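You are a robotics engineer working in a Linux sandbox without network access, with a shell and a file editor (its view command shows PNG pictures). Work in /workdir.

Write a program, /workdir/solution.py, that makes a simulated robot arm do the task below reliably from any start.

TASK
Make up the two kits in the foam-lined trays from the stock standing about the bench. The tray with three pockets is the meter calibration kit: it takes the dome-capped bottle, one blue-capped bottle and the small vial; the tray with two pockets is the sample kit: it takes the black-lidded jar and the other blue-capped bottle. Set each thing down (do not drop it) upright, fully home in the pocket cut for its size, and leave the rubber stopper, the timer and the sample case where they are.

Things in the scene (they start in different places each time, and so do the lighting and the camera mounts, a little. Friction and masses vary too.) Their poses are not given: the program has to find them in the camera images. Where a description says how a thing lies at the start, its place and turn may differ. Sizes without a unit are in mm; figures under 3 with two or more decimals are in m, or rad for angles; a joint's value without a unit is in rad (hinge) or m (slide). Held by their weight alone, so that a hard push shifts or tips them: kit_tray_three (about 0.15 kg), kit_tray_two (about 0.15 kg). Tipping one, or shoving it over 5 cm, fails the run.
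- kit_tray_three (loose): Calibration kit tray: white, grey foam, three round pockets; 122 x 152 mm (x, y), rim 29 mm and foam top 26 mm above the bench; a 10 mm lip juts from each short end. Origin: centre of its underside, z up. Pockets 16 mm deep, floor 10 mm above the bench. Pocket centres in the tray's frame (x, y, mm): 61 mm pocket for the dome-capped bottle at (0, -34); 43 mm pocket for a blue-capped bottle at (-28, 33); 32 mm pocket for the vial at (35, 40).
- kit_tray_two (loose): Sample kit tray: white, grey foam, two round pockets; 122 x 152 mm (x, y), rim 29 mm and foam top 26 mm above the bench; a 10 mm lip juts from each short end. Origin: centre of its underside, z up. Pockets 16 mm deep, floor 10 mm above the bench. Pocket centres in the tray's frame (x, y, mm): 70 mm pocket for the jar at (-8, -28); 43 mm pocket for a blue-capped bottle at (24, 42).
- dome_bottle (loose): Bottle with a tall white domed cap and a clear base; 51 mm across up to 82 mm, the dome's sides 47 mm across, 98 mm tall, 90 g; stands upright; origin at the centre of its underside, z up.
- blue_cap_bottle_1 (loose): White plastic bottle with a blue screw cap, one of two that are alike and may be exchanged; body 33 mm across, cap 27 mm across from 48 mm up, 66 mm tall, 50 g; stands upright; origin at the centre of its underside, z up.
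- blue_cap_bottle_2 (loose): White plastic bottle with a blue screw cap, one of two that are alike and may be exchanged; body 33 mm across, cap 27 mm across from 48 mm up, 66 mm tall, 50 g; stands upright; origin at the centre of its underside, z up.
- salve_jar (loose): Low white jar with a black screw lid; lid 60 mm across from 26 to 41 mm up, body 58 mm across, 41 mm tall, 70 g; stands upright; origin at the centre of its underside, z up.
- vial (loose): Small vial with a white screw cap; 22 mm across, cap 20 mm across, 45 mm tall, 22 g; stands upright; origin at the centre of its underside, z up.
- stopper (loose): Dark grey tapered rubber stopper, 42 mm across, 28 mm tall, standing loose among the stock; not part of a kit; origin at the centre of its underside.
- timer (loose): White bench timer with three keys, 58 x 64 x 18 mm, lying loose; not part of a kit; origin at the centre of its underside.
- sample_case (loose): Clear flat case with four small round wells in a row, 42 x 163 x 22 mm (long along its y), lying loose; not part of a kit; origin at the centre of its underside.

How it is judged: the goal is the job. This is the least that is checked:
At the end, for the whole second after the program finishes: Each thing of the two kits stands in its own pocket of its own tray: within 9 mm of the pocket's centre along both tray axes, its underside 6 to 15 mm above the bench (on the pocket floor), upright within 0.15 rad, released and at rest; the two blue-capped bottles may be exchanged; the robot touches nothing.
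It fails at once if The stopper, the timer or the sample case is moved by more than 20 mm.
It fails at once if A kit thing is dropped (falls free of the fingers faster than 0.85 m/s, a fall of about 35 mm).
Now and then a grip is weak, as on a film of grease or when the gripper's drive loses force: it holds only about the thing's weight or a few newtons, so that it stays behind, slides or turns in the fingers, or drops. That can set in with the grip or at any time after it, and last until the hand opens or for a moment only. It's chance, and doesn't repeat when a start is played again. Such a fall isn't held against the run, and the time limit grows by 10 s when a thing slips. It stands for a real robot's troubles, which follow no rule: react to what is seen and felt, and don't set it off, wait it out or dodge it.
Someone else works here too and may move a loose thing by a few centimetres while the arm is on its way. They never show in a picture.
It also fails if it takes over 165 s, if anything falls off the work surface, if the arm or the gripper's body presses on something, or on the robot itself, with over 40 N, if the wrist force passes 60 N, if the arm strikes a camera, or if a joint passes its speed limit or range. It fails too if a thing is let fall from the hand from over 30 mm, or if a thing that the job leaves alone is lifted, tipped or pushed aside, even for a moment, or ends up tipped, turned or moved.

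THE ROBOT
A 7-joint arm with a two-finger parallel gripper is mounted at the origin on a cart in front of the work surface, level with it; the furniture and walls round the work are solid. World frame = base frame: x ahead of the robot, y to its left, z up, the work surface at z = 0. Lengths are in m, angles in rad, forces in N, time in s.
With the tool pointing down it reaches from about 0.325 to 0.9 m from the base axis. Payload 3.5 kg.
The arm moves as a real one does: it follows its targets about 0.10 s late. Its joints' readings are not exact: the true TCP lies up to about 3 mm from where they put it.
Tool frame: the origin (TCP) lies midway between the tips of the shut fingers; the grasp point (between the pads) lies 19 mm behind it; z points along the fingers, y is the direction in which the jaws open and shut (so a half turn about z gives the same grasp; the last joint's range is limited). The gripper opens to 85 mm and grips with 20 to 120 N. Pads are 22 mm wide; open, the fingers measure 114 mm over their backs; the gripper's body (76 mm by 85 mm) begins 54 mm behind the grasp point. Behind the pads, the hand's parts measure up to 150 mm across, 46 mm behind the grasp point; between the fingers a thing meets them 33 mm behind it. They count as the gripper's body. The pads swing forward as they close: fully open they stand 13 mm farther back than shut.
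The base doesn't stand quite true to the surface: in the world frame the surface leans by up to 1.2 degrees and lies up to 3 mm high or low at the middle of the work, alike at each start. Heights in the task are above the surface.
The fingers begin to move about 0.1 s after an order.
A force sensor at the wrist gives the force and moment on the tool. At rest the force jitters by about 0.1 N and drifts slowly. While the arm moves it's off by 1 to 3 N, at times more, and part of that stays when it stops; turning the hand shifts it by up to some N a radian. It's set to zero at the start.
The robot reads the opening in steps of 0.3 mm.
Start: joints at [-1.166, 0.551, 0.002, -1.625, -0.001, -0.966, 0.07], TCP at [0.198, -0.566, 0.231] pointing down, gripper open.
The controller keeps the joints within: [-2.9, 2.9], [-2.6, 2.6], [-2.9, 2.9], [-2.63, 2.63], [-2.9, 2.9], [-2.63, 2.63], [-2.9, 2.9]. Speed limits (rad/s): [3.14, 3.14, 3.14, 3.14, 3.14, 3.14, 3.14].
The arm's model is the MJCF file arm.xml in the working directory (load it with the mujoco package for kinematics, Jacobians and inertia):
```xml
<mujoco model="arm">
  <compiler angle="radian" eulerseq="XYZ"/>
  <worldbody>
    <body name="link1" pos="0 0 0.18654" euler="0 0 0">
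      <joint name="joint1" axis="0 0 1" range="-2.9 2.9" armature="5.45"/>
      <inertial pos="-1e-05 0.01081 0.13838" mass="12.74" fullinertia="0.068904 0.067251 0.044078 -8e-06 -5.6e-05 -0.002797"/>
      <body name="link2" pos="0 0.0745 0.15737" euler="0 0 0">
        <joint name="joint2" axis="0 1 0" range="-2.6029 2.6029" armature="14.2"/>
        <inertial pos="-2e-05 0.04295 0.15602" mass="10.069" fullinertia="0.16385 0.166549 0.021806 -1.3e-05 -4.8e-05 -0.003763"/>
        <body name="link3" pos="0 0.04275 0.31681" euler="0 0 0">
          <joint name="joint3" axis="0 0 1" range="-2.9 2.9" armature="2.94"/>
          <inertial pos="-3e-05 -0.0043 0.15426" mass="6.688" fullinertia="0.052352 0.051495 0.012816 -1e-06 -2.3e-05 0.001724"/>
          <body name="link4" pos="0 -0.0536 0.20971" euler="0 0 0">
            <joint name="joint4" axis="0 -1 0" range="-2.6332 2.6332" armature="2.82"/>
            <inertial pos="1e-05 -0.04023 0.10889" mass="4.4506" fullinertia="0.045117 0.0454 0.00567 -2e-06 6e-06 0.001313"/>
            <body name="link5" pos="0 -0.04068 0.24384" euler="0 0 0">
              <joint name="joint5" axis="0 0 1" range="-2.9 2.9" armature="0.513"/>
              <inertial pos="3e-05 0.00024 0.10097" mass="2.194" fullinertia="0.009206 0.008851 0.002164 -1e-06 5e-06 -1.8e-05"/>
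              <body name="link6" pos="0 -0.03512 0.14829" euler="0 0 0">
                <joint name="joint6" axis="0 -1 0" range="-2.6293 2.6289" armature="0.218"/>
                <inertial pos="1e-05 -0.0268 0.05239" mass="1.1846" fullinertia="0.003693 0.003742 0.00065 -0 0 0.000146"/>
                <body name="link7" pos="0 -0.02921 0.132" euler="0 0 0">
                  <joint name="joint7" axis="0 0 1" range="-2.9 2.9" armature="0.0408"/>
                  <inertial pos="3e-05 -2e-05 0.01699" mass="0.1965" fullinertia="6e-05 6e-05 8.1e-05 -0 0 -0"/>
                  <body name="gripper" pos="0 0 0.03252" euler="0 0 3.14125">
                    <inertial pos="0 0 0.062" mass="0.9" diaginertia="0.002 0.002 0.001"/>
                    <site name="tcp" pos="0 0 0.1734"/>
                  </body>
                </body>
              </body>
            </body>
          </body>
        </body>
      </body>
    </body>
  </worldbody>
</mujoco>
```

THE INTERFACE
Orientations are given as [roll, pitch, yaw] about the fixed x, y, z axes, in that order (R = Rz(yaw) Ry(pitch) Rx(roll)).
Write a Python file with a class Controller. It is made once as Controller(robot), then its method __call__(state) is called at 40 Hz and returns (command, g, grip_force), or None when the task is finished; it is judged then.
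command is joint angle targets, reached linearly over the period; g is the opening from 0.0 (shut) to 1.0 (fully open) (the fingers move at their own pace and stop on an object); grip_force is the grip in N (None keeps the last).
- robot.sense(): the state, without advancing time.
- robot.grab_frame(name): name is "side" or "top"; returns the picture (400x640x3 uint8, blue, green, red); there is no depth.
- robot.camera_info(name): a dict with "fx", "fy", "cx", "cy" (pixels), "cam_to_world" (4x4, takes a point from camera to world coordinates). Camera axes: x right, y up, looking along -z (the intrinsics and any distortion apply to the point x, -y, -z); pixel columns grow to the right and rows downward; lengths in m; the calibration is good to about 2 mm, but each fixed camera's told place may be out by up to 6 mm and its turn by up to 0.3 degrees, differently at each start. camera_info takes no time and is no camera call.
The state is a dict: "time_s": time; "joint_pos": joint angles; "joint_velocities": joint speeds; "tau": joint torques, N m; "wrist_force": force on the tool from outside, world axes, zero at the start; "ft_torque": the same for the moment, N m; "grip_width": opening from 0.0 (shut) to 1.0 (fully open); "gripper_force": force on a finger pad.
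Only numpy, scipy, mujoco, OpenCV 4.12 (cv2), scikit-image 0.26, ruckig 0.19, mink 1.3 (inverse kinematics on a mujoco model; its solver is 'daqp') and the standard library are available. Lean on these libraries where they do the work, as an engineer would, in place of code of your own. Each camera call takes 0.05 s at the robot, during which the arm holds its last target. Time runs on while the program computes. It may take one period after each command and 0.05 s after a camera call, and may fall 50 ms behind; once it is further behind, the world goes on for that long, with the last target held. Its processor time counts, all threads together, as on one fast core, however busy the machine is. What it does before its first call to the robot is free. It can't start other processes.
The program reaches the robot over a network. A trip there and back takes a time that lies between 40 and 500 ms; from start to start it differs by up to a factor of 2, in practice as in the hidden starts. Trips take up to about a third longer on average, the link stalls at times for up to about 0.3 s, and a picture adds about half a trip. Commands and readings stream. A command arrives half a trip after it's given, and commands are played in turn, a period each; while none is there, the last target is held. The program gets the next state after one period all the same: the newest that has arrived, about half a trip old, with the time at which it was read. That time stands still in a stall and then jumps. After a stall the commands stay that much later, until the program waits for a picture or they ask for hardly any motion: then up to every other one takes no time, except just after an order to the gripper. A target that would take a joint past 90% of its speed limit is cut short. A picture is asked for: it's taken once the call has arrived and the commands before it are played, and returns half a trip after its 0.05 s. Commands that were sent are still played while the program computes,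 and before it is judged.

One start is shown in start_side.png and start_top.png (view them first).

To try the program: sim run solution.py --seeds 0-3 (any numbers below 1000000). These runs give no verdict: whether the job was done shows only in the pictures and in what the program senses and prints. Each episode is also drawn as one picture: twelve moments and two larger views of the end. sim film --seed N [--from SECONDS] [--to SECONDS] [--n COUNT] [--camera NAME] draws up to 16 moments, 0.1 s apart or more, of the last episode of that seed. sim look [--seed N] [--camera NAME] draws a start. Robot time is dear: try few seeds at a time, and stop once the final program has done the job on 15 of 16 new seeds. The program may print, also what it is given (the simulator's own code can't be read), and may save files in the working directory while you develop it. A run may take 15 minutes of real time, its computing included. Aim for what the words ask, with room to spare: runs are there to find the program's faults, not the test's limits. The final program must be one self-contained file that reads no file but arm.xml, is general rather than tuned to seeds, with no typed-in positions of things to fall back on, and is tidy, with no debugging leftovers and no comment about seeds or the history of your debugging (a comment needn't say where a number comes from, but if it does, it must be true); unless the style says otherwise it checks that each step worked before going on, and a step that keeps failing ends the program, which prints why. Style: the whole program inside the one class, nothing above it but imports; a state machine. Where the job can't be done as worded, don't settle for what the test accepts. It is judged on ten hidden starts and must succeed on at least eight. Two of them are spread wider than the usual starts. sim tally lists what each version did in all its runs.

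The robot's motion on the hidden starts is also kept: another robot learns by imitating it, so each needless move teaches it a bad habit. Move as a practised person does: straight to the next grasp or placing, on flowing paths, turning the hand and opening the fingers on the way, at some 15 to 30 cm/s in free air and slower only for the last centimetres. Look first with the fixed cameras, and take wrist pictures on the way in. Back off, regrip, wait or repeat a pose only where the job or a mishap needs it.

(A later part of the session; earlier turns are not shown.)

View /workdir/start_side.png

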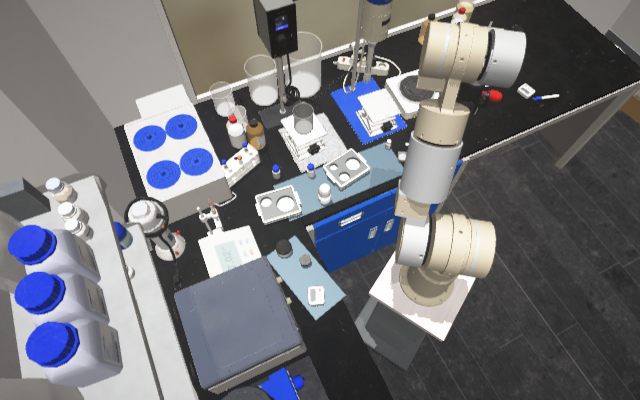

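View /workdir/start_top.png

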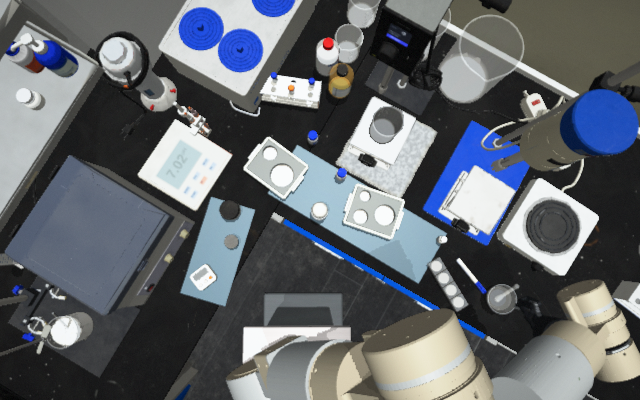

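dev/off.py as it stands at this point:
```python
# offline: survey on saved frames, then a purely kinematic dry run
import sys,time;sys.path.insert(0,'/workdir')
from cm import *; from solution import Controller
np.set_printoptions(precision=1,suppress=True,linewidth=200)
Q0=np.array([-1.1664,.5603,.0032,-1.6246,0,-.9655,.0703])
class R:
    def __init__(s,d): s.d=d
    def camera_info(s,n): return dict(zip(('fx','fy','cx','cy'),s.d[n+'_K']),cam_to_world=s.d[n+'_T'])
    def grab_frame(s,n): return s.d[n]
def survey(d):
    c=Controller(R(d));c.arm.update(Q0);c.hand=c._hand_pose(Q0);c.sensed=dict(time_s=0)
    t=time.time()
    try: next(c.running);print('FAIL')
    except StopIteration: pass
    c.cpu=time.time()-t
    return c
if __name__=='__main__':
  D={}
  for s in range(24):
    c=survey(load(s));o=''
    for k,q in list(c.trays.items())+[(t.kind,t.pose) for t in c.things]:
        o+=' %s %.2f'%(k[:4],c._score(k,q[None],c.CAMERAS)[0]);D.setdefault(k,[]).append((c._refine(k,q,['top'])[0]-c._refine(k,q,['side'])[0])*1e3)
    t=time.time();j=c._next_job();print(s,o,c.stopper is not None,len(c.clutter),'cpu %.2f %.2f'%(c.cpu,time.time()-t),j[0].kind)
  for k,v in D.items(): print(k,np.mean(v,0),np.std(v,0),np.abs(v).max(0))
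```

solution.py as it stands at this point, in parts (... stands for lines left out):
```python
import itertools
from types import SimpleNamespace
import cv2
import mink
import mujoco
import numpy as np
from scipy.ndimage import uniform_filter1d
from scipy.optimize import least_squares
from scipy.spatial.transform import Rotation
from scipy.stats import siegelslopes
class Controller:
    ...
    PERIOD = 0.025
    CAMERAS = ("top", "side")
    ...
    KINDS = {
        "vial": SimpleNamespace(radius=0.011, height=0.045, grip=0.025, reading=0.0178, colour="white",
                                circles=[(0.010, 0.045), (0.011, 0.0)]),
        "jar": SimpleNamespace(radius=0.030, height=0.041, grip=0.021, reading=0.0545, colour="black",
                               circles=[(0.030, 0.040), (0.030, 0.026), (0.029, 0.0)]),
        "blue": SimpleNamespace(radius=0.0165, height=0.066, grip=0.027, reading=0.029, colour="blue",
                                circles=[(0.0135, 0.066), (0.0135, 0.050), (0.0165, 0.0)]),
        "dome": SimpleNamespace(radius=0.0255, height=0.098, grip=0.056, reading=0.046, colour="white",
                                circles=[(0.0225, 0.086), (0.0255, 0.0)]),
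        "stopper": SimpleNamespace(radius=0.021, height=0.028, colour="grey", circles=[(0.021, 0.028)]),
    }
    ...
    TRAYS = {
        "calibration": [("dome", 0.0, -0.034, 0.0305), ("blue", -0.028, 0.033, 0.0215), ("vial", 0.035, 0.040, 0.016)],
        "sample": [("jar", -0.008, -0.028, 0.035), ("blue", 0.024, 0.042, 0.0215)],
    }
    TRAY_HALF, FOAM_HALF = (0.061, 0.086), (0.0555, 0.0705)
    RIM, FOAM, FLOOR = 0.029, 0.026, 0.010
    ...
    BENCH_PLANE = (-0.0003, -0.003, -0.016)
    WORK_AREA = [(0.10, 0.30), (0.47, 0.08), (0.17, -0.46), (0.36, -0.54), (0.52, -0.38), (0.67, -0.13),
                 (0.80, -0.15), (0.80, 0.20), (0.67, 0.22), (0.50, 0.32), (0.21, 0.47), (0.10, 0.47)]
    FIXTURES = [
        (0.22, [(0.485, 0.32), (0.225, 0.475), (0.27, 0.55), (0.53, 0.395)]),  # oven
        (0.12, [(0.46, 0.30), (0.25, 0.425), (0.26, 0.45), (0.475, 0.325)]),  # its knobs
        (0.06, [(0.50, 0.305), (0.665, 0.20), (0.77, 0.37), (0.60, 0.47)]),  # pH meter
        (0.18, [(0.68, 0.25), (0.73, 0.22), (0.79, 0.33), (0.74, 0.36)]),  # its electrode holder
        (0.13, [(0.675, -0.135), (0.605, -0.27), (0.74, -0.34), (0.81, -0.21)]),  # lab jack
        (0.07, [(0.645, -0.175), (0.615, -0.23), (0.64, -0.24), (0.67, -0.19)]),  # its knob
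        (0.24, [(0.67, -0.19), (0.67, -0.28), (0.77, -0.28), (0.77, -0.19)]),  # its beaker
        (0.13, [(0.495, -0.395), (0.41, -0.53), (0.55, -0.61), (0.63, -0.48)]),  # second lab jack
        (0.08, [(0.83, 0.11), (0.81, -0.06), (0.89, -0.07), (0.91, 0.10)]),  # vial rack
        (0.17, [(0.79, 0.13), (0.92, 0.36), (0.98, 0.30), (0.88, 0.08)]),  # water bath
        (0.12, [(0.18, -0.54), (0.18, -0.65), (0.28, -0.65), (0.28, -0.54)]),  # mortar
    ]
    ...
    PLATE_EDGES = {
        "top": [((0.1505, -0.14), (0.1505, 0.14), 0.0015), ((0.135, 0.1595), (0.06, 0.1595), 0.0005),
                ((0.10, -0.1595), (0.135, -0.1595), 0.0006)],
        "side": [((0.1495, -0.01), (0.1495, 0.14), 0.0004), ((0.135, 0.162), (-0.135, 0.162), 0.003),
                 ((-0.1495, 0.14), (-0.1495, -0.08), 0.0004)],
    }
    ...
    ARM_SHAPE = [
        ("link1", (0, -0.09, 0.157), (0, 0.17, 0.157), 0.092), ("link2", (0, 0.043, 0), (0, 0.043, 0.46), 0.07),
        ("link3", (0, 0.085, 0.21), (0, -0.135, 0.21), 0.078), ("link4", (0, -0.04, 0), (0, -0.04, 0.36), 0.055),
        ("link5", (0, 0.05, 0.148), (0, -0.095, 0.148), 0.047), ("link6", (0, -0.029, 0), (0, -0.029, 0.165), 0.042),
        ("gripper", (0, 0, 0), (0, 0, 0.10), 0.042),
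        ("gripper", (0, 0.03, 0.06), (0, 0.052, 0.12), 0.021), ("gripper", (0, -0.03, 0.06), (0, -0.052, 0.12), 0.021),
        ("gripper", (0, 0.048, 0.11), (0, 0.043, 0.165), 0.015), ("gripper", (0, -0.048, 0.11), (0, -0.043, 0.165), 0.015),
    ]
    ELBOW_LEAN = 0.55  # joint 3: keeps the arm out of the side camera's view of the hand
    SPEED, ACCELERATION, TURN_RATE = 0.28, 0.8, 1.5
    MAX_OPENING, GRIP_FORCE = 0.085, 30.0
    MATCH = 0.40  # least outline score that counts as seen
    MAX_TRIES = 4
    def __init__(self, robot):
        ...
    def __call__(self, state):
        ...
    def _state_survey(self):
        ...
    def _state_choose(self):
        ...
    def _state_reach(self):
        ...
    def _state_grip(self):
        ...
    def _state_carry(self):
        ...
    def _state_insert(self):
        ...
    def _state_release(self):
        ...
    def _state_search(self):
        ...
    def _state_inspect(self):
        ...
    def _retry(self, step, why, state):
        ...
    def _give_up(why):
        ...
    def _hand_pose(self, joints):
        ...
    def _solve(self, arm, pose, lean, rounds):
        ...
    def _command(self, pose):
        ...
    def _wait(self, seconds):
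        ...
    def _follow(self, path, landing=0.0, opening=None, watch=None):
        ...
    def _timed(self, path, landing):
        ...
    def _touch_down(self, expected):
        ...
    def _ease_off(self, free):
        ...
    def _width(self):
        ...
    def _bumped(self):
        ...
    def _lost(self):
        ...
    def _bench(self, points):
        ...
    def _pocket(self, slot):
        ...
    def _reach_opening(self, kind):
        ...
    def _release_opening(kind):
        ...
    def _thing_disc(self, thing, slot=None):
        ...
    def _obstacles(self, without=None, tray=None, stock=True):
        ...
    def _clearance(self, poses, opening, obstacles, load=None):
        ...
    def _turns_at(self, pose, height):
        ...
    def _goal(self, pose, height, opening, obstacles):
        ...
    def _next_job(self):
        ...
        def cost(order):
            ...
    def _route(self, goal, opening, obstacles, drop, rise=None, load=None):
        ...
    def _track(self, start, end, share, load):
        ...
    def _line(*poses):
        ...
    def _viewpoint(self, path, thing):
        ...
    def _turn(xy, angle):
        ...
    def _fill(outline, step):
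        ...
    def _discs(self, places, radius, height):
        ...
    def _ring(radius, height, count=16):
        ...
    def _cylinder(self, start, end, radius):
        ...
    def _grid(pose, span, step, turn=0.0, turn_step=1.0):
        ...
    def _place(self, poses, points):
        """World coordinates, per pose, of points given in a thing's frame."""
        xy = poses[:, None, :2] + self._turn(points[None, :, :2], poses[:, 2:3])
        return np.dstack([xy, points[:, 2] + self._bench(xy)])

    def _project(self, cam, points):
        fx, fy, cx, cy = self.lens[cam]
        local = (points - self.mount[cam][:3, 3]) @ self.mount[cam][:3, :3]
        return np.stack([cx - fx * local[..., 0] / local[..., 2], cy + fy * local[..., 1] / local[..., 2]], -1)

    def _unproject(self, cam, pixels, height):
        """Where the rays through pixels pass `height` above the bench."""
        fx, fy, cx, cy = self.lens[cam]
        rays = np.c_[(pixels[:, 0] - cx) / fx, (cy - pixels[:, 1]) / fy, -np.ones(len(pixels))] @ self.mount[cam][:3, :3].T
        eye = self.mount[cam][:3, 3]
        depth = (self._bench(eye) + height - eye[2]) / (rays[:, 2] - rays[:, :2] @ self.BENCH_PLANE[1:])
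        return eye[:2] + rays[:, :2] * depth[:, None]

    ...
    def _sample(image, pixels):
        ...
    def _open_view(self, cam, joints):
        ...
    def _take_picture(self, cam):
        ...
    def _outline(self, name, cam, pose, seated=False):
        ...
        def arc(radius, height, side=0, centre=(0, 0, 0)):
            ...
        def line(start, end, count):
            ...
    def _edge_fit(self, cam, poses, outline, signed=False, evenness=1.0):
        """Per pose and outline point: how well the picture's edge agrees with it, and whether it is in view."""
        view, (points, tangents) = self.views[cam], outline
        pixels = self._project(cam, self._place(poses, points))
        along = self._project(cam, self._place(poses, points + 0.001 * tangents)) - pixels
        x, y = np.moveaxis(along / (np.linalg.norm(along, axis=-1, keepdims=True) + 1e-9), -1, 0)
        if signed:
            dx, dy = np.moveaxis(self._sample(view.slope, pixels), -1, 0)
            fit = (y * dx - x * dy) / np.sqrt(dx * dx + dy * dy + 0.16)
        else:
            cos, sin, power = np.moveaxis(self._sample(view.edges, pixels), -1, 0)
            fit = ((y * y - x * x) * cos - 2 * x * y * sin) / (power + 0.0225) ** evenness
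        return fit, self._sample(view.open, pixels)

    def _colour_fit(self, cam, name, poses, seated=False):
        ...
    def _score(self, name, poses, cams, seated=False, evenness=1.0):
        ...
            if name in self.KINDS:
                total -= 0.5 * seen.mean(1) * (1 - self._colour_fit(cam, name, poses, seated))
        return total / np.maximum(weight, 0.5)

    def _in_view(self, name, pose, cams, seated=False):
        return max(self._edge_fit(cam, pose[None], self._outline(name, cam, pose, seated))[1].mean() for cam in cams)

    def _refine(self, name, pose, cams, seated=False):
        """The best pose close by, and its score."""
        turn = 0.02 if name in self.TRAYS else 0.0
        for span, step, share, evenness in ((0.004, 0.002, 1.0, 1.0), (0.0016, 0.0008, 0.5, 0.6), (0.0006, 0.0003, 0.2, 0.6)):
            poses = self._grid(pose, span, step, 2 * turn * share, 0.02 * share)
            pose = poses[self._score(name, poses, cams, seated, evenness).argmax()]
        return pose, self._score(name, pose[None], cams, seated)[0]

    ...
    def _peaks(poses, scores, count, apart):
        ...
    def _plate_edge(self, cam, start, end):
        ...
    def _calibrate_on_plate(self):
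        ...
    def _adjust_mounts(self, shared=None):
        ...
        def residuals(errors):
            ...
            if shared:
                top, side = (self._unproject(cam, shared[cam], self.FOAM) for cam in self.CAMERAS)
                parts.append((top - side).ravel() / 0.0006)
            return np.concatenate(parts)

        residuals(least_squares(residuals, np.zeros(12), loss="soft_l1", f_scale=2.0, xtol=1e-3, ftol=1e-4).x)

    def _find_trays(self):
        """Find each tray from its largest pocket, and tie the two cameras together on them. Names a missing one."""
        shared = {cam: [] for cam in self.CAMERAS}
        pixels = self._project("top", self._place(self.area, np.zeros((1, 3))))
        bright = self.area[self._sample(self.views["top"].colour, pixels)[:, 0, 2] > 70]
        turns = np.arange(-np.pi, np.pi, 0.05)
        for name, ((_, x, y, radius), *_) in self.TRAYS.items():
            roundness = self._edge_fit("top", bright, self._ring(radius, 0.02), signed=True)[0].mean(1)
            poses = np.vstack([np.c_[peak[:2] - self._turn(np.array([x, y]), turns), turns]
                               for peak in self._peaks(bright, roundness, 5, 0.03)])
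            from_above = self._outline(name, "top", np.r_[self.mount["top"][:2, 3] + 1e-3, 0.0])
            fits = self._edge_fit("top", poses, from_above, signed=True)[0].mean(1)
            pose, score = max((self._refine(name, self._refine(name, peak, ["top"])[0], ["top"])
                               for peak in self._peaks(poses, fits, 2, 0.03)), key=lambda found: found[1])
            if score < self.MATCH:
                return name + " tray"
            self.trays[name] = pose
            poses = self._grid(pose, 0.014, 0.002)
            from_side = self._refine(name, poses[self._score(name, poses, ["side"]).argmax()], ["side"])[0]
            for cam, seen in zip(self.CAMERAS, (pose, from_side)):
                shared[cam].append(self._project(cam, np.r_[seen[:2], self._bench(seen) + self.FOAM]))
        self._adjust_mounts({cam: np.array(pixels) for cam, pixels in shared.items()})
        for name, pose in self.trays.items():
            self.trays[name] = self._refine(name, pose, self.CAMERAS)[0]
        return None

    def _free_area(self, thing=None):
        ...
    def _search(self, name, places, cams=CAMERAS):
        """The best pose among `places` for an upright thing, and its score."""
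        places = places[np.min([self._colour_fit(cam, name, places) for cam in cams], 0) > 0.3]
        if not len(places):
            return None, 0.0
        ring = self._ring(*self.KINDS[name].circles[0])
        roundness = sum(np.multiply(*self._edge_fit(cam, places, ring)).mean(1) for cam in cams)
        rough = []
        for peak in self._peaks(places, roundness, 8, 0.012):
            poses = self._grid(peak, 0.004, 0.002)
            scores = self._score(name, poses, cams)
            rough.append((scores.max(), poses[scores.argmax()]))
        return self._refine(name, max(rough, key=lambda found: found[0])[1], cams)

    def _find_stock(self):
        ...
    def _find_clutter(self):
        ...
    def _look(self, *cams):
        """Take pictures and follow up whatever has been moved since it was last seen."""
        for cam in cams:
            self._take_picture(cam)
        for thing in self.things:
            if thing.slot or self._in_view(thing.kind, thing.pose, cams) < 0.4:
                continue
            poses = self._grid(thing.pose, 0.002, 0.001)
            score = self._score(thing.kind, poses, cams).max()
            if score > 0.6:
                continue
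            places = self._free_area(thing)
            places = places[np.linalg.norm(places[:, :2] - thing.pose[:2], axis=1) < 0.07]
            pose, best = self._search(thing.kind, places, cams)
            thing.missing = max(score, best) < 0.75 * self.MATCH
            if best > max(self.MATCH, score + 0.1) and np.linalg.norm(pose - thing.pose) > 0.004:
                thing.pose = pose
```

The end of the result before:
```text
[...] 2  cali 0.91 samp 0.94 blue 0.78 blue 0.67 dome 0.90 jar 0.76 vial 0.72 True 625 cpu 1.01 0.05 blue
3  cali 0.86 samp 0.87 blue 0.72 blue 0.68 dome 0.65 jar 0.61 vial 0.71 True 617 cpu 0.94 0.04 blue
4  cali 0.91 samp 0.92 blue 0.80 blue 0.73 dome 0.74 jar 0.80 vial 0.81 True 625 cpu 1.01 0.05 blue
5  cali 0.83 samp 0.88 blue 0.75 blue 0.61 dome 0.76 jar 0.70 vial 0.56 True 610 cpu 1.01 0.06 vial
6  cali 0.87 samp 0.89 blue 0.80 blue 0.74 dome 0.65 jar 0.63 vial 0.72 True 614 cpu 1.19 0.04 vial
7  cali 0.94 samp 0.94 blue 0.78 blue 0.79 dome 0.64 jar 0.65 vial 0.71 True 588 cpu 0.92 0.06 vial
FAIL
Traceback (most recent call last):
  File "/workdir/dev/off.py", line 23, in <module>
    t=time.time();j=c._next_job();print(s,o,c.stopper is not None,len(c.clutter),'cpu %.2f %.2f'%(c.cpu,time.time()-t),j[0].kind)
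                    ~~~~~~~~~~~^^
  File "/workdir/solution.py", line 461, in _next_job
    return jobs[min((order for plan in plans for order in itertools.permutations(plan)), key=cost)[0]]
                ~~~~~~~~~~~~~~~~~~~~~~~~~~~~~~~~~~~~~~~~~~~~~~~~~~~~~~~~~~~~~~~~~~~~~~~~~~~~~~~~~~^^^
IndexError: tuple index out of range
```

```bash
cd /workdir; python - <<'E'
s=open('solution.py').read()
old=s[s.index("            roundness = self._edge_fit(\"top\", bright"):s.index("            from_above =")]
new='''            ring = self._ring(radius, 0.02)
            poses = []
            for peak in self._peaks(bright, self._edge_fit("top", bright, ring, signed=True)[0].mean(1), 8, 0.02):
                near = self._grid(peak, 0.003, 0.001)
                centre = near[self._edge_fit("top", near, ring, signed=True)[0].mean(1).argmax(), :2]
                poses.append(np.c_[centre - self._turn(np.array([x, y]), turns), turns])
            poses = np.vstack(poses)
'''
s=s.replace(old,new)
old=s[s.index("        xy = poses[:, None, :2] + self._turn(points[None"):s.index("    def _unproject")]
new='''        poses, points = poses.astype(np.float32), points.astype(np.float32)
        xy = poses[:, None, :2] + self._turn(points[None, :, :2], poses[:, 2:3])
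        return np.dstack([xy, points[:, 2] + self._bench(xy)])

    def _project(self, cam, points):
        fx, fy, cx, cy = self.lens[cam]
        camera = np.array([[fx, 0, -cx], [0, -fy, -cy], [0, 0, -1]]) @ np.linalg.inv(self.mount[cam])[:3]
        pixels = cv2.perspectiveTransform(points.reshape(-1, 1, 3), camera)
        return pixels.reshape(*points.shape[:-1], 2)

'''
s=s.replace(old,new)
s=s.replace("        x, y = np.moveaxis(along / (np.linalg.norm(along, axis=-1, keepdims=True) + 1e-9), -1, 0)\n","        x, y = np.moveaxis(along, -1, 0) / np.hypot(along[..., 0], along[..., 1])\n")
open('solution.py','w').write(s)
E
OMP_NUM_THREADS=1 python -m cProfile -s cumtime dev/off.py | head -65 | cut -c1-150
```

```text
0  cali 0.94 samp 0.95 blue 0.74 blue 0.63 dome 0.87 jar 0.68 vial 0.74 True 660 cpu 0.98 0.09 blue
1  cali 0.93 samp 0.94 blue 0.89 blue 0.67 dome 0.78 jar 0.86 vial 0.72 True 637 cpu 0.97 0.07 vial
2  cali 0.91 samp 0.94 blue 0.78 blue 0.67 dome 0.90 jar 0.75 vial 0.70 True 634 cpu 0.97 0.07 blue
3  cali 0.86 samp 0.87 blue 0.72 blue 0.68 dome 0.64 jar 0.62 vial 0.71 True 629 cpu 0.93 0.08 blue
4  cali 0.91 samp 0.92 blue 0.80 blue 0.73 dome 0.74 jar 0.80 vial 0.81 True 625 cpu 0.99 0.09 blue
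5  cali 0.83 samp 0.88 blue 0.75 blue 0.61 dome 0.76 jar 0.71 vial 0.56 True 596 cpu 1.00 0.08 vial
6  cali 0.87 samp 0.89 blue 0.80 blue 0.74 dome 0.65 jar 0.62 vial 0.73 True 601 cpu 1.03 0.09 vial
7  cali 0.94 samp 0.94 blue 0.78 blue 0.79 dome 0.65 jar 0.71 vial 0.71 True 587 cpu 0.98 0.09 vial
8  cali 0.81 samp 0.82 blue 0.87 blue 0.79 dome 0.69 jar 0.92 vial 0.55 True 603 cpu 1.03 0.09 vial
9  cali 0.80 samp 0.78 blue 0.75 blue 0.75 dome 0.94 jar 0.93 vial 0.63 True 634 cpu 0.96 0.08 vial
10  cali 0.93 samp 0.92 blue 0.87 blue 0.62 dome 0.84 jar 0.77 vial 0.67 True 728 cpu 1.07 0.09 vial
11  cali 0.94 samp 0.95 blue 0.79 blue 0.74 dome 0.90 jar 0.85 vial 0.68 True 618 cpu 1.00 0.07 blue
12  cali 0.93 samp 0.95 blue 0.86 blue 0.75 dome 0.78 jar 0.97 vial 0.68 True 599 cpu 0.86 0.08 vial
13  cali 0.92 samp 0.94 blue 0.90 blue 0.63 dome 0.86 jar 0.69 vial 0.86 True 628 cpu 0.99 0.08 blue
14  cali 0.92 samp 0.95 blue 0.80 blue 0.71 dome 0.85 jar 0.71 vial 0.59 True 708 cpu 0.91 0.08 vial
15  cali 0.81 samp 0.79 blue 0.78 blue 0.64 dome 0.73 jar 0.60 vial 0.56 True 651 cpu 0.81 0.06 vial
16  cali 0.89 samp 0.90 blue 0.89 blue 0.77 dome 0.73 jar 0.83 vial 0.67 True 591 cpu 0.98 0.05 blue
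17  cali 0.93 samp 0.94 blue 0.90 blue 0.64 dome 0.60 jar 0.76 vial 0.80 True 629 cpu 0.90 0.08 blue
18  cali 0.90 samp 0.93 blue 0.88 blue 0.64 dome 0.66 jar 0.93 vial 0.63 True 626 cpu 0.98 0.08 blue
19  cali 0.93 samp 0.95 blue 0.81 blue 0.80 dome 0.66 jar 0.91 vial 0.86 True 615 cpu 0.99 0.09 jar
20  cali 0.89 samp 0.92 blue 0.86 blue 0.62 dome 0.97 jar 0.90 vial 0.65 True 732 cpu 0.74 0.09 vial
21  cali 0.91 samp 0.91 blue 0.77 blue 0.71 dome 0.69 jar 0.82 vial 0.83 True 605 cpu 1.04 0.08 blue
22  cali 0.90 samp 0.91 blue 0.81 blue 0.72 dome 0.76 jar 0.82 vial 0.73 True 618 cpu 0.97 0.08 vial
FAIL
         9920464 function calls (9891422 primitive calls) in 29.136 seconds

   Ordered by: cumulative time

   ncalls  tottime  percall  cumtime  percall filename:lineno(function)
      113    0.000    0.000   22.436    0.199 {built-in method builtins.next}
       24    0.002    0.000   22.433    0.935 solution.py:133(_state_survey)
       23    0.006    0.000   11.449    0.498 solution.py:819(_find_stock)
     4301    0.219    0.000   11.193    0.003 solution.py:687(_score)
      138    0.055    0.000   10.348    0.075 solution.py:805(_search)
     7059    1.654    0.000    9.057    0.001 solution.py:654(_edge_fit)
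       24    0.027    0.001    8.490    0.354 solution.py:765(_find_trays)
      747    0.026    0.000    7.798    0.010 solution.py:701(_refine)
    19363    1.379    0.000    5.204    0.000 solution.py:569(_place)
     4738    0.441    0.000    4.522    0.001 solution.py:668(_colour_fit)
     6351    0.290    0.000    4.181    0.001 solution.py:614(_outline)
       89    0.010    0.000    3.888    0.044 __init__.py:1(<module>)
       47    0.001    0.000    3.214    0.068 solution.py:746(_adjust_mounts)
       47    0.002    0.000    3.184    0.068 _util.py:684(inner)
       47    0.006    0.000    3.182    0.068 least_squares.py:266(least_squares)
       47    0.001    0.000    2.729    0.058 trf.py:113(trf)
       47    0.027    0.001    2.727    0.058 trf.py:415(trf_no_bounds)
    23785    0.046    0.000    2.637    0.000 solution.py:591(_sample)
    88290    1.891    0.000    2.624    0.000 _index_tricks_impl.py:344(__getitem__)
     4621    0.015    0.000    2.607    0.001 _differentiable_functions.py:413(__call__)
     4668    0.454    0.000    2.601    0.001 solution.py:748(residuals)
      353    0.025    0.000    2.595    0.007 _numdiff.py:278(approx_derivative)
     4621    0.011    0.000    2.584    0.001 least_squares.py:262(__call__)
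    24847    0.369    0.000    2.576    0.000 solution.py:552(_ring)
      353    0.031    0.000    2.506    0.007 _numdiff.py:663(_dense_difference)
     4236    0.027    0.000    2.451    0.001 _numdiff.py:871(__call__)
    23785    2.418    0.000    2.418    0.000 {remap}
    19659    0.443    0.000    2.391    0.000 solution.py:621(arc)
78276/74436    0.026    0.000    2.361    0.000 {built-in method builtins.max}
      144    0.001    0.000    2.334    0.016 solution.py:781(<genexpr>)
      353    0.002    0.000    2.250    0.006 _differentiable_functions.py:739(jac)
      353    0.004    0.000    2.240    0.006 _differentiable_functions.py:702(_update_jac)
    33210    1.590    0.000    2.235    0.000 solution.py:536(_turn)
      306    0.009    0.000    2.235    0.007 _differentiable_functions.py:438(__call__)
      138    0.004    0.000    2.229    0.016 {built-in method builtins.sum}
      414    0.020    0.000    2.226    0.005 solution.py:811(<genexpr>)
```

```bash
cd /workdir; cat > dev/h.py <<'E'
from off import *
for s in (8,9,15,20,23,11):
    c=survey(load(s));print(s,c.trays)
    c._calibrate_on_plate()
    for name,((_,x,y,r),*_) in c.TRAYS.items():
      for z in(.02,):
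        ring=c._ring(r,z);f=c._edge_fit('top',c.area,ring,signed=True)[0].mean(1)
        print(name,[(tuple((p[:2]*1e3).round().astype(int).tolist()),round(float(c._edge_fit('top',p[None],ring,signed=True)[0].mean()),2)) for p in c._peaks(c.area,f,8,.02)])
cv2.imwrite('pics/a.png',cv2.resize(load(23)['top'][120:270,220:440],None,fx=6,fy=6,interpolation=0))
E
python dev/h.py
```

View /workdir/pics/a.png

```text
8 {'calibration': array([ 0.6,  0.1, -0.1]), 'sample': array([ 0.5, -0.2, -0.6])}
calibration [((468, -252), 0.66), ((448, 340), 0.63), ((292, -424), 0.6), ((388, -372), 0.59), ((252, -440), 0.57), ((268, 272), 0.54), ((592, 32), 0.51), ((652, -156), 0.49)]
sample [((264, 272), 0.61), ((368, -388), 0.56), ((468, -248), 0.56), ((448, 344), 0.56), ((648, -156), 0.55), ((296, -432), 0.53), ((256, -448), 0.52), ((412, -404), 0.5)]
9 {'calibration': array([ 0.5, -0.2, -0.1]), 'sample': array([ 0.6,  0.1, -0.3])}
calibration [((724, -64), 0.94), ((568, 44), 0.79), ((476, -244), 0.68), ((452, 340), 0.62), ((288, 244), 0.59), ((508, -24), 0.58), ((652, -156), 0.57), ((268, -428), 0.55)]
sample [((724, -64), 0.7), ((292, 244), 0.67), ((568, 44), 0.64), ((452, 344), 0.57), ((256, 236), 0.56), ((652, -160), 0.56), ((280, -428), 0.56), ((272, -408), 0.51)]
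15 {'calibration': array([ 0.6,  0.1, -0.5]), 'sample': array([ 0.4, -0.3, -0.6])}
calibration [((580, 40), 0.76), ((360, -292), 0.75), ((452, 344), 0.58), ((260, 264), 0.58), ((316, -348), 0.56), ((248, -440), 0.55), ((412, 196), 0.55), ((284, 264), 0.53)]
sample [((284, 268), 0.69), ((360, -292), 0.68), ((648, -156), 0.57), ((448, 348), 0.57), ((476, 164), 0.54), ((316, -352), 0.54), ((244, -436), 0.51), ((272, 304), 0.51)]
20 {'calibration': array([ 0.5, -0.2, -0.3]), 'sample': array([ 0.5,  0.1, -0.3])}
calibration [((724, 48), 0.96), ((444, -248), 0.91), ((528, 36), 0.7), ((448, 340), 0.63), ((592, 108), 0.57), ((428, -160), 0.55), ((248, -448), 0.55), ((288, -432), 0.55)]
sample [((528, 32), 0.93), ((412, 264), 0.76), ((724, 48), 0.73), ((440, 348), 0.59), ((652, -152), 0.53), ((292, -444), 0.52), ((252, -460), 0.52), ((436, -152), 0.51)]
FAIL
23 {'calibration': array([ 0.6,  0.1, -0.5])}
calibration [((696, -24), 0.91), ((396, -232), 0.84), ((448, 340), 0.63), ((572, 52), 0.62), ((304, 264), 0.62), ((564, 32), 0.6), ((296, -424), 0.58), ((232, -468), 0.57)]
sample [((300, 260), 0.84), ((696, -24), 0.67), ((564, 32), 0.58), ((644, -160), 0.57), ((444, 340), 0.57), ((228, -468), 0.56), ((260, -444), 0.53), ((292, -420), 0.51)]
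11 {'calibration': array([ 0.6,  0.1, -0.5]), 'sample': array([ 0.4, -0.2, -0.7])}
calibration [((404, -248), 0.91), ((552, 40), 0.9), ((444, 200), 0.82), ((316, 240), 0.62), ((448, 340), 0.58), ((652, -156), 0.57), ((632, 100), 0.57), ((276, -436), 0.56)]
sample [((408, -248), 0.92), ((316, 244), 0.79), ((540, 24), 0.62), ((644, -156), 0.59), ((444, 344), 0.57), ((236, -448), 0.56), ((316, -428), 0.53), ((280, -448), 0.49)]
```

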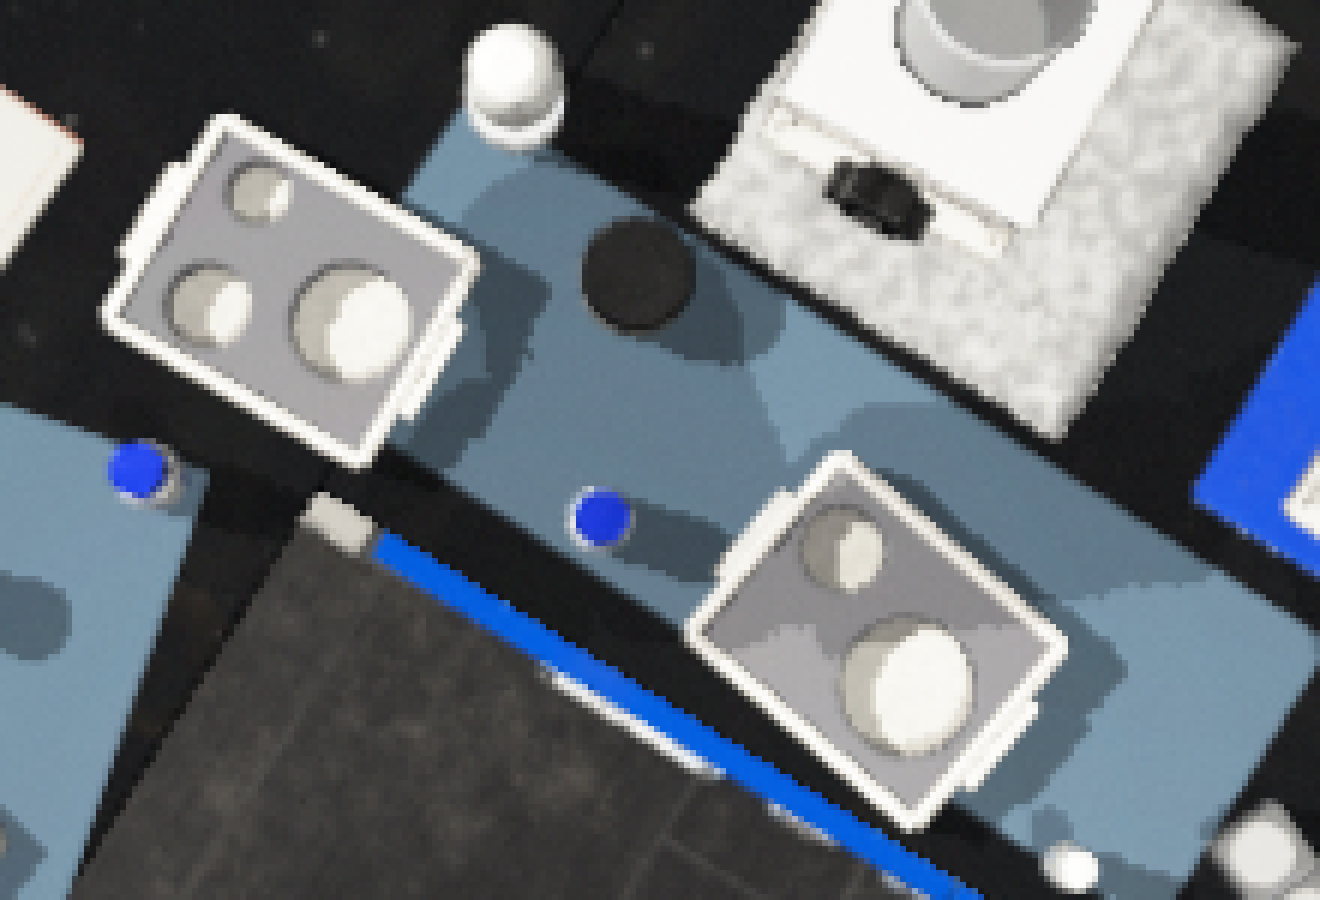

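```bash
cd /workdir; python - <<'E'
s=open('solution.py').read()
old=s[s.index("    def _find_trays"):s.index("            if score < self.MATCH:\n                return name + \" tray\"")]
new='''    def _rim_poses(self):
        """Likely poses of trays, up to a half turn: where a thin white rectangle shows in the top picture."""
        step, reach = 0.003, 32
        low, high = np.min(self.WORK_AREA, 0) - 0.04, np.max(self.WORK_AREA, 0) + 0.04
        xy = np.dstack(np.meshgrid(*map(np.arange, low, high, (step, step))))
        plan = self._sample(self.views["top"].colour, self._project("top", np.dstack([xy, self._bench(xy) + self.RIM])))
        ridges = cv2.morphologyEx(np.log(plan[..., 2] + 10), cv2.MORPH_TOPHAT, np.ones((5, 5), np.uint8))
        ridges = np.minimum(ridges, 0.12)
        corners = np.array([(1, 1), (1, -1), (-1, -1), (-1, 1)]) * np.add(self.FOAM_HALF, 0.003) / step
        turns, fits = np.arange(0, np.pi, 0.06), []
        for turn in turns:
            rim = np.zeros((2 * reach + 1,) * 2, np.uint8)
            for scale, shade in ((0.87, 0), (1.0, 255)):
                cv2.polylines(rim, [np.int32(16 * (reach + scale * self._turn(corners, turn)))], True, shade + 1, 1, cv2.LINE_8, 4)
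            fits.append(cv2.filter2D(ridges, -1, np.float32(rim) / rim.sum()))
        poses = np.dstack([xy, turns[np.argmax(fits, 0)]]).reshape(-1, 3)
        return list(self._peaks(poses, np.max(fits, 0).ravel(), 4, 0.05))

    def _find_trays(self):
        """Find the trays, and tie the two cameras together on them. Names a missing one."""
        shared = {cam: [] for cam in self.CAMERAS}
        rims = [pose + (0, 0, turn) for pose in self._rim_poses() for turn in (0, np.pi)]
        for name in self.TRAYS:
            pose = max((self._best(name, self._grid(rim, 0.004, 0.002, 0.03, 0.03), ["top"]) for rim in rims),
                       key=lambda found: found[1])[0]
            pose, score = self._refine(name, pose, ["top"])
'''
new=new.replace('''            for scale, shade in ((0.87, 0), (1.0, 255)):
                cv2.polylines(rim, [np.int32(16 * (reach + scale * self._turn(corners, turn)))], True, shade + 1, 1, cv2.LINE_8, 4)
''','''            cv2.polylines(rim, [np.int32(16 * (reach + self._turn(corners, turn)))], True, 1, shift=4)
''')
s=s.replace(old,new)
s=s.replace('''            poses = self._grid(pose, 0.014, 0.002)
            from_side = self._refine(name, poses[self._score(name, poses, ["side"]).argmax()], ["side"])[0]
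''','''            from_side = self._refine(name, self._best(name, self._grid(pose, 0.014, 0.002), ["side"])[0], ["side"])[0]
''')
s=s.replace('''            poses = self._grid(pose, span, step, 2 * turn * share, 0.02 * share)
            pose = poses[self._score(name, poses, cams, seated, evenness).argmax()]
''','''            pose = self._best(name, self._grid(pose, span, step, 2 * turn * share, 0.02 * share), cams, seated, evenness)[0]
''')
s=s.replace('''    def _refine(''','''    def _best(self, name, poses, cams, seated=False, evenness=1.0):
        scores = self._score(name, poses, cams, seated, evenness)
        return poses[scores.argmax()], scores.max()

    def _refine(''')
s=s.replace('''        rough = []
        for peak in self._peaks(places, roundness, 8, 0.012):
            poses = self._grid(peak, 0.004, 0.002)
            scores = self._score(name, poses, cams)
            rough.append((scores.max(), poses[scores.argmax()]))
        return self._refine(name, max(rough, key=lambda found: found[0])[1], cams)
''','''        rough = [self._best(name, self._grid(peak, 0.004, 0.002), cams) for peak in self._peaks(places, roundness, 8, 0.012)]
        return self._refine(name, max(rough, key=lambda found: found[1])[0], cams)
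''')
s=s.replace('''            poses = self._grid(thing.pose, 0.002, 0.001)
            score = self._score(thing.kind, poses, cams).max()
''','''            score = self._best(thing.kind, self._grid(thing.pose, 0.002, 0.001), cams)[1]
''')
open('solution.py','w').write(s)
E
OMP_NUM_THREADS=1 python dev/off.py | tail -18
cat > dev/dry.py <<'E'
# kinematic dry run of the planner with ideal sensing
from off import *
import sys
for s in range(int(sys.argv[1]),int(sys.argv[2])):
    c=survey(load(s));c.state='choose';c.running=c._state_choose();c._look=lambda *a:None
    Q=[Q0]*10;w=.085;n=0;H=[];cp=0;out='';last=None;gap=1;ST=[]
    vp=c._viewpoint
    def v(path,th):
        global out
        r=vp(path,th);out+=' %s:%s d%.0f h%.0f'%(th.kind,r[1],1e3*np.linalg.norm(path[r[0],:2]-path[-1,:2]),1e3*(path[r[0],2]-path[-1,2]));return r
    c._viewpoint=v
    while True:
        q=Q[-10];p=c._hand_pose(q);F=np.zeros(3)
        k=c.thing and c.KINDS[c.thing.kind]
        w+=np.clip(max(c.opening,k.reading if k and c.state in('grip','carry','insert') else 0)-w,-.004,.004)
        if c.state=='insert': F[2]=max(0,(c._bench(p)+.01+k.grip-p[2])*1e4)
        t=time.time();r=c(dict(time_s=n*.025,joint_pos=q,wrist_force=F,ft_torque=np.zeros(3),grip_width=w/.085,gripper_force=30));cp=max(cp,time.time()-t);n+=1
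        if r is None: break
        Q.append(r[0]);H.append(c.hand);ST.append(c.state)
    Q=np.array(Q);H=np.array(H);err=max(np.linalg.norm(c._hand_pose(q)[:3]-h[:3]) for q,h in zip(Q[10:],H))
    print(s,'T %.1f'%(n*.025),'cpu %.2f'%cp,'qd %.2f'%(abs(np.diff(Q,axis=0)).max()*40),'qdd %.1f'%(abs(np.diff(Q,2,axis=0)).max()*1600),'q7',Q[:,6].min().round(1),Q[:,6].max().round(1),'q4',Q[:,3].min().round(2),'err %.1f'%(err*1e3),out)
    im=rect(load(s),'top')[200:900,300:1400];sv=np.zeros((300,1100,3),'u1');al=np.r_[0,np.cumsum(np.linalg.norm(np.diff(H[:,:2],axis=0),axis=1))]
    for h,st,a in zip(H,ST,al):
        col=(0,0,255) if st=='carry' else(0,255,0)
        cv2.circle(im,(int((Y1-h[1])*1e3-300),int((X1-h[0])*1e3-200)),2,col,-1);cv2.circle(sv,(int(a*330)%1100,int(290-h[2]*1e3)),1,col,-1)
    cv2.imwrite(f'pics/dry{s}.png',np.vstack([im,sv]))
E
OMP_NUM_THREADS=1 python dev/dry.py 0 12
```

```text
12  cali 0.93 samp 0.94 blue 0.85 blue 0.75 dome 0.78 jar 0.97 vial 0.68 True 596 cpu 1.04 0.05 vial
13  cali 0.92 samp 0.94 blue 0.90 blue 0.63 dome 0.87 jar 0.69 vial 0.86 True 614 cpu 1.04 0.05 blue
14  cali 0.92 samp 0.95 blue 0.80 blue 0.70 dome 0.84 jar 0.71 vial 0.59 True 708 cpu 1.07 0.05 vial
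15  cali 0.81 samp 0.79 blue 0.78 blue 0.64 dome 0.73 jar 0.60 vial 0.57 True 652 cpu 1.07 0.05 vial
16  cali 0.89 samp 0.90 blue 0.89 blue 0.77 dome 0.74 jar 0.83 vial 0.67 True 606 cpu 1.06 0.05 blue
17  cali 0.93 samp 0.94 blue 0.90 blue 0.64 dome 0.60 jar 0.76 vial 0.80 True 632 cpu 1.16 0.05 blue
18  cali 0.90 samp 0.93 blue 0.88 blue 0.64 dome 0.66 jar 0.93 vial 0.64 True 632 cpu 1.06 0.06 blue
19  cali 0.93 samp 0.95 blue 0.81 blue 0.80 dome 0.66 jar 0.91 vial 0.86 True 611 cpu 1.07 0.05 jar
20  cali 0.89 samp 0.92 blue 0.86 blue 0.63 dome 0.97 jar 0.90 vial 0.65 True 720 cpu 1.15 0.06 vial
21  cali 0.91 samp 0.91 blue 0.77 blue 0.71 dome 0.69 jar 0.82 vial 0.83 True 596 cpu 1.19 0.05 blue
22  cali 0.90 samp 0.91 blue 0.81 blue 0.72 dome 0.76 jar 0.82 vial 0.73 True 615 cpu 1.05 0.05 vial
23  cali 0.83 samp 0.83 blue 0.83 blue 0.75 dome 0.93 jar 0.67 vial 0.74 True 656 cpu 1.07 0.05 vial
calibration [-0.1 -0.1 -2.2] [0.4 0.3 6.9] [ 0.8  0.6 14. ]
sample [ 0.1  0.1 -3.6] [0.4 0.2 5.3] [ 0.6  0.3 14. ]
blue [-0.1  0.6  0. ] [1.2 1.1 0. ] [3.1 2.9 0. ]
dome [-1.   1.7  0. ] [2.1 2.3 0. ] [5.5 6.2 0. ]
jar [-1.  -0.1  0. ] [1.8 2.3 0. ] [6.1 6.1 0. ]
vial [-0.1  2.3  0. ] [2.6 1.5 0. ] [6. 6. 0.]
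0 T 36.9 cpu 0.07 qd 1.87 qdd 21.6 q7 0.1 2.3 q4 -2.44 err 0.0  blue:side d2 h74 blue:side d34 h74 vial:side d19 h70 dome:side d227 h-25 jar:side d7 h75
1 T 37.6 cpu 0.05 qd 1.90 qdd 32.0 q7 0.1 2.9 q4 -2.36 err 1.2  vial:side d17 h92 jar:side d35 h61 blue:side d160 h6 blue:top d79 h75 dome:top d178 h-22
2 T 36.8 cpu 0.05 qd 1.82 qdd 21.0 q7 0.1 2.7 q4 -2.47 err 0.0  blue:side d2 h75 blue:side d19 h74 vial:side d18 h70 dome:top d151 h-23 jar:side d21 h91
3 T 36.6 cpu 0.07 qd 1.74 qdd 25.0 q7 0.1 2.9 q4 -2.39 err 0.5  blue:side d2 h75 blue:side d25 h74 jar:side d5 h56 vial:side d46 h55 dome:top d197 h-19
4 T 39.1 cpu 0.04 qd 1.94 qdd 21.0 q7 -1.2 2.7 q4 -2.48 err 0.0  blue:side d3 h75 vial:side d1 h55 blue:side d224 h8 jar:side d57 h110 dome:top d179 h-23
5 T 36.0 cpu 0.07 qd 1.72 qdd 27.5 q7 -1.2 2.7 q4 -2.46 err 0.0  vial:top d13 h114 blue:top d118 h8 blue:side d38 h74 jar:side d38 h77 dome:side d132 h-27
6 T 39.1 cpu 0.06 qd 1.90 qdd 21.0 q7 0.1 2.8 q4 -2.44 err 0.0  vial:side d2 h55 blue:side d277 h9 jar:side d10 h56 dome:side d181 h-27 blue:side d4 h76
7 T 34.9 cpu 0.07 qd 1.90 qdd 28.5 q7 0.1 2.9 q4 -2.44 err 0.5  vial:side d2 h57 blue:side d7 h75 jar:side d40 h76 blue:side d129 h2 dome:top d170 h-18
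8 T 38.1 cpu 0.07 qd 2.01 qdd 21.0 q7 0.1 2.3 q4 -2.32 err 0.0  vial:top d7 h95 blue:top d86 h7 blue:side d27 h74 jar:side d18 h71 dome:side d137 h-27
9 T 39.2 cpu 0.07 qd 1.83 qdd 30.1 q7 0.1 2.9 q4 -2.4 err 1.3  vial:side d2 h55 jar:side d12 h55 blue:side d168 h6 blue:side d20 h131 dome:top d281 h-17
10 T 38.6 cpu 0.05 qd 1.21 qdd 43.9 q7 0.1 2.9 q4 -2.42 err 1.5  vial:side d19 h91 blue:top d141 h6 dome:side d147 h-19 blue:side d4 h76 jar:side d17 h71
11 T 40.2 cpu 0.04 qd 1.69 qdd 22.2 q7 0.1 2.8 q4 -2.35 err 0.0  blue:side d3 h75 blue:side d38 h74 vial:side d6 h114 dome:side d211 h-20 jar:side d6 h75
```

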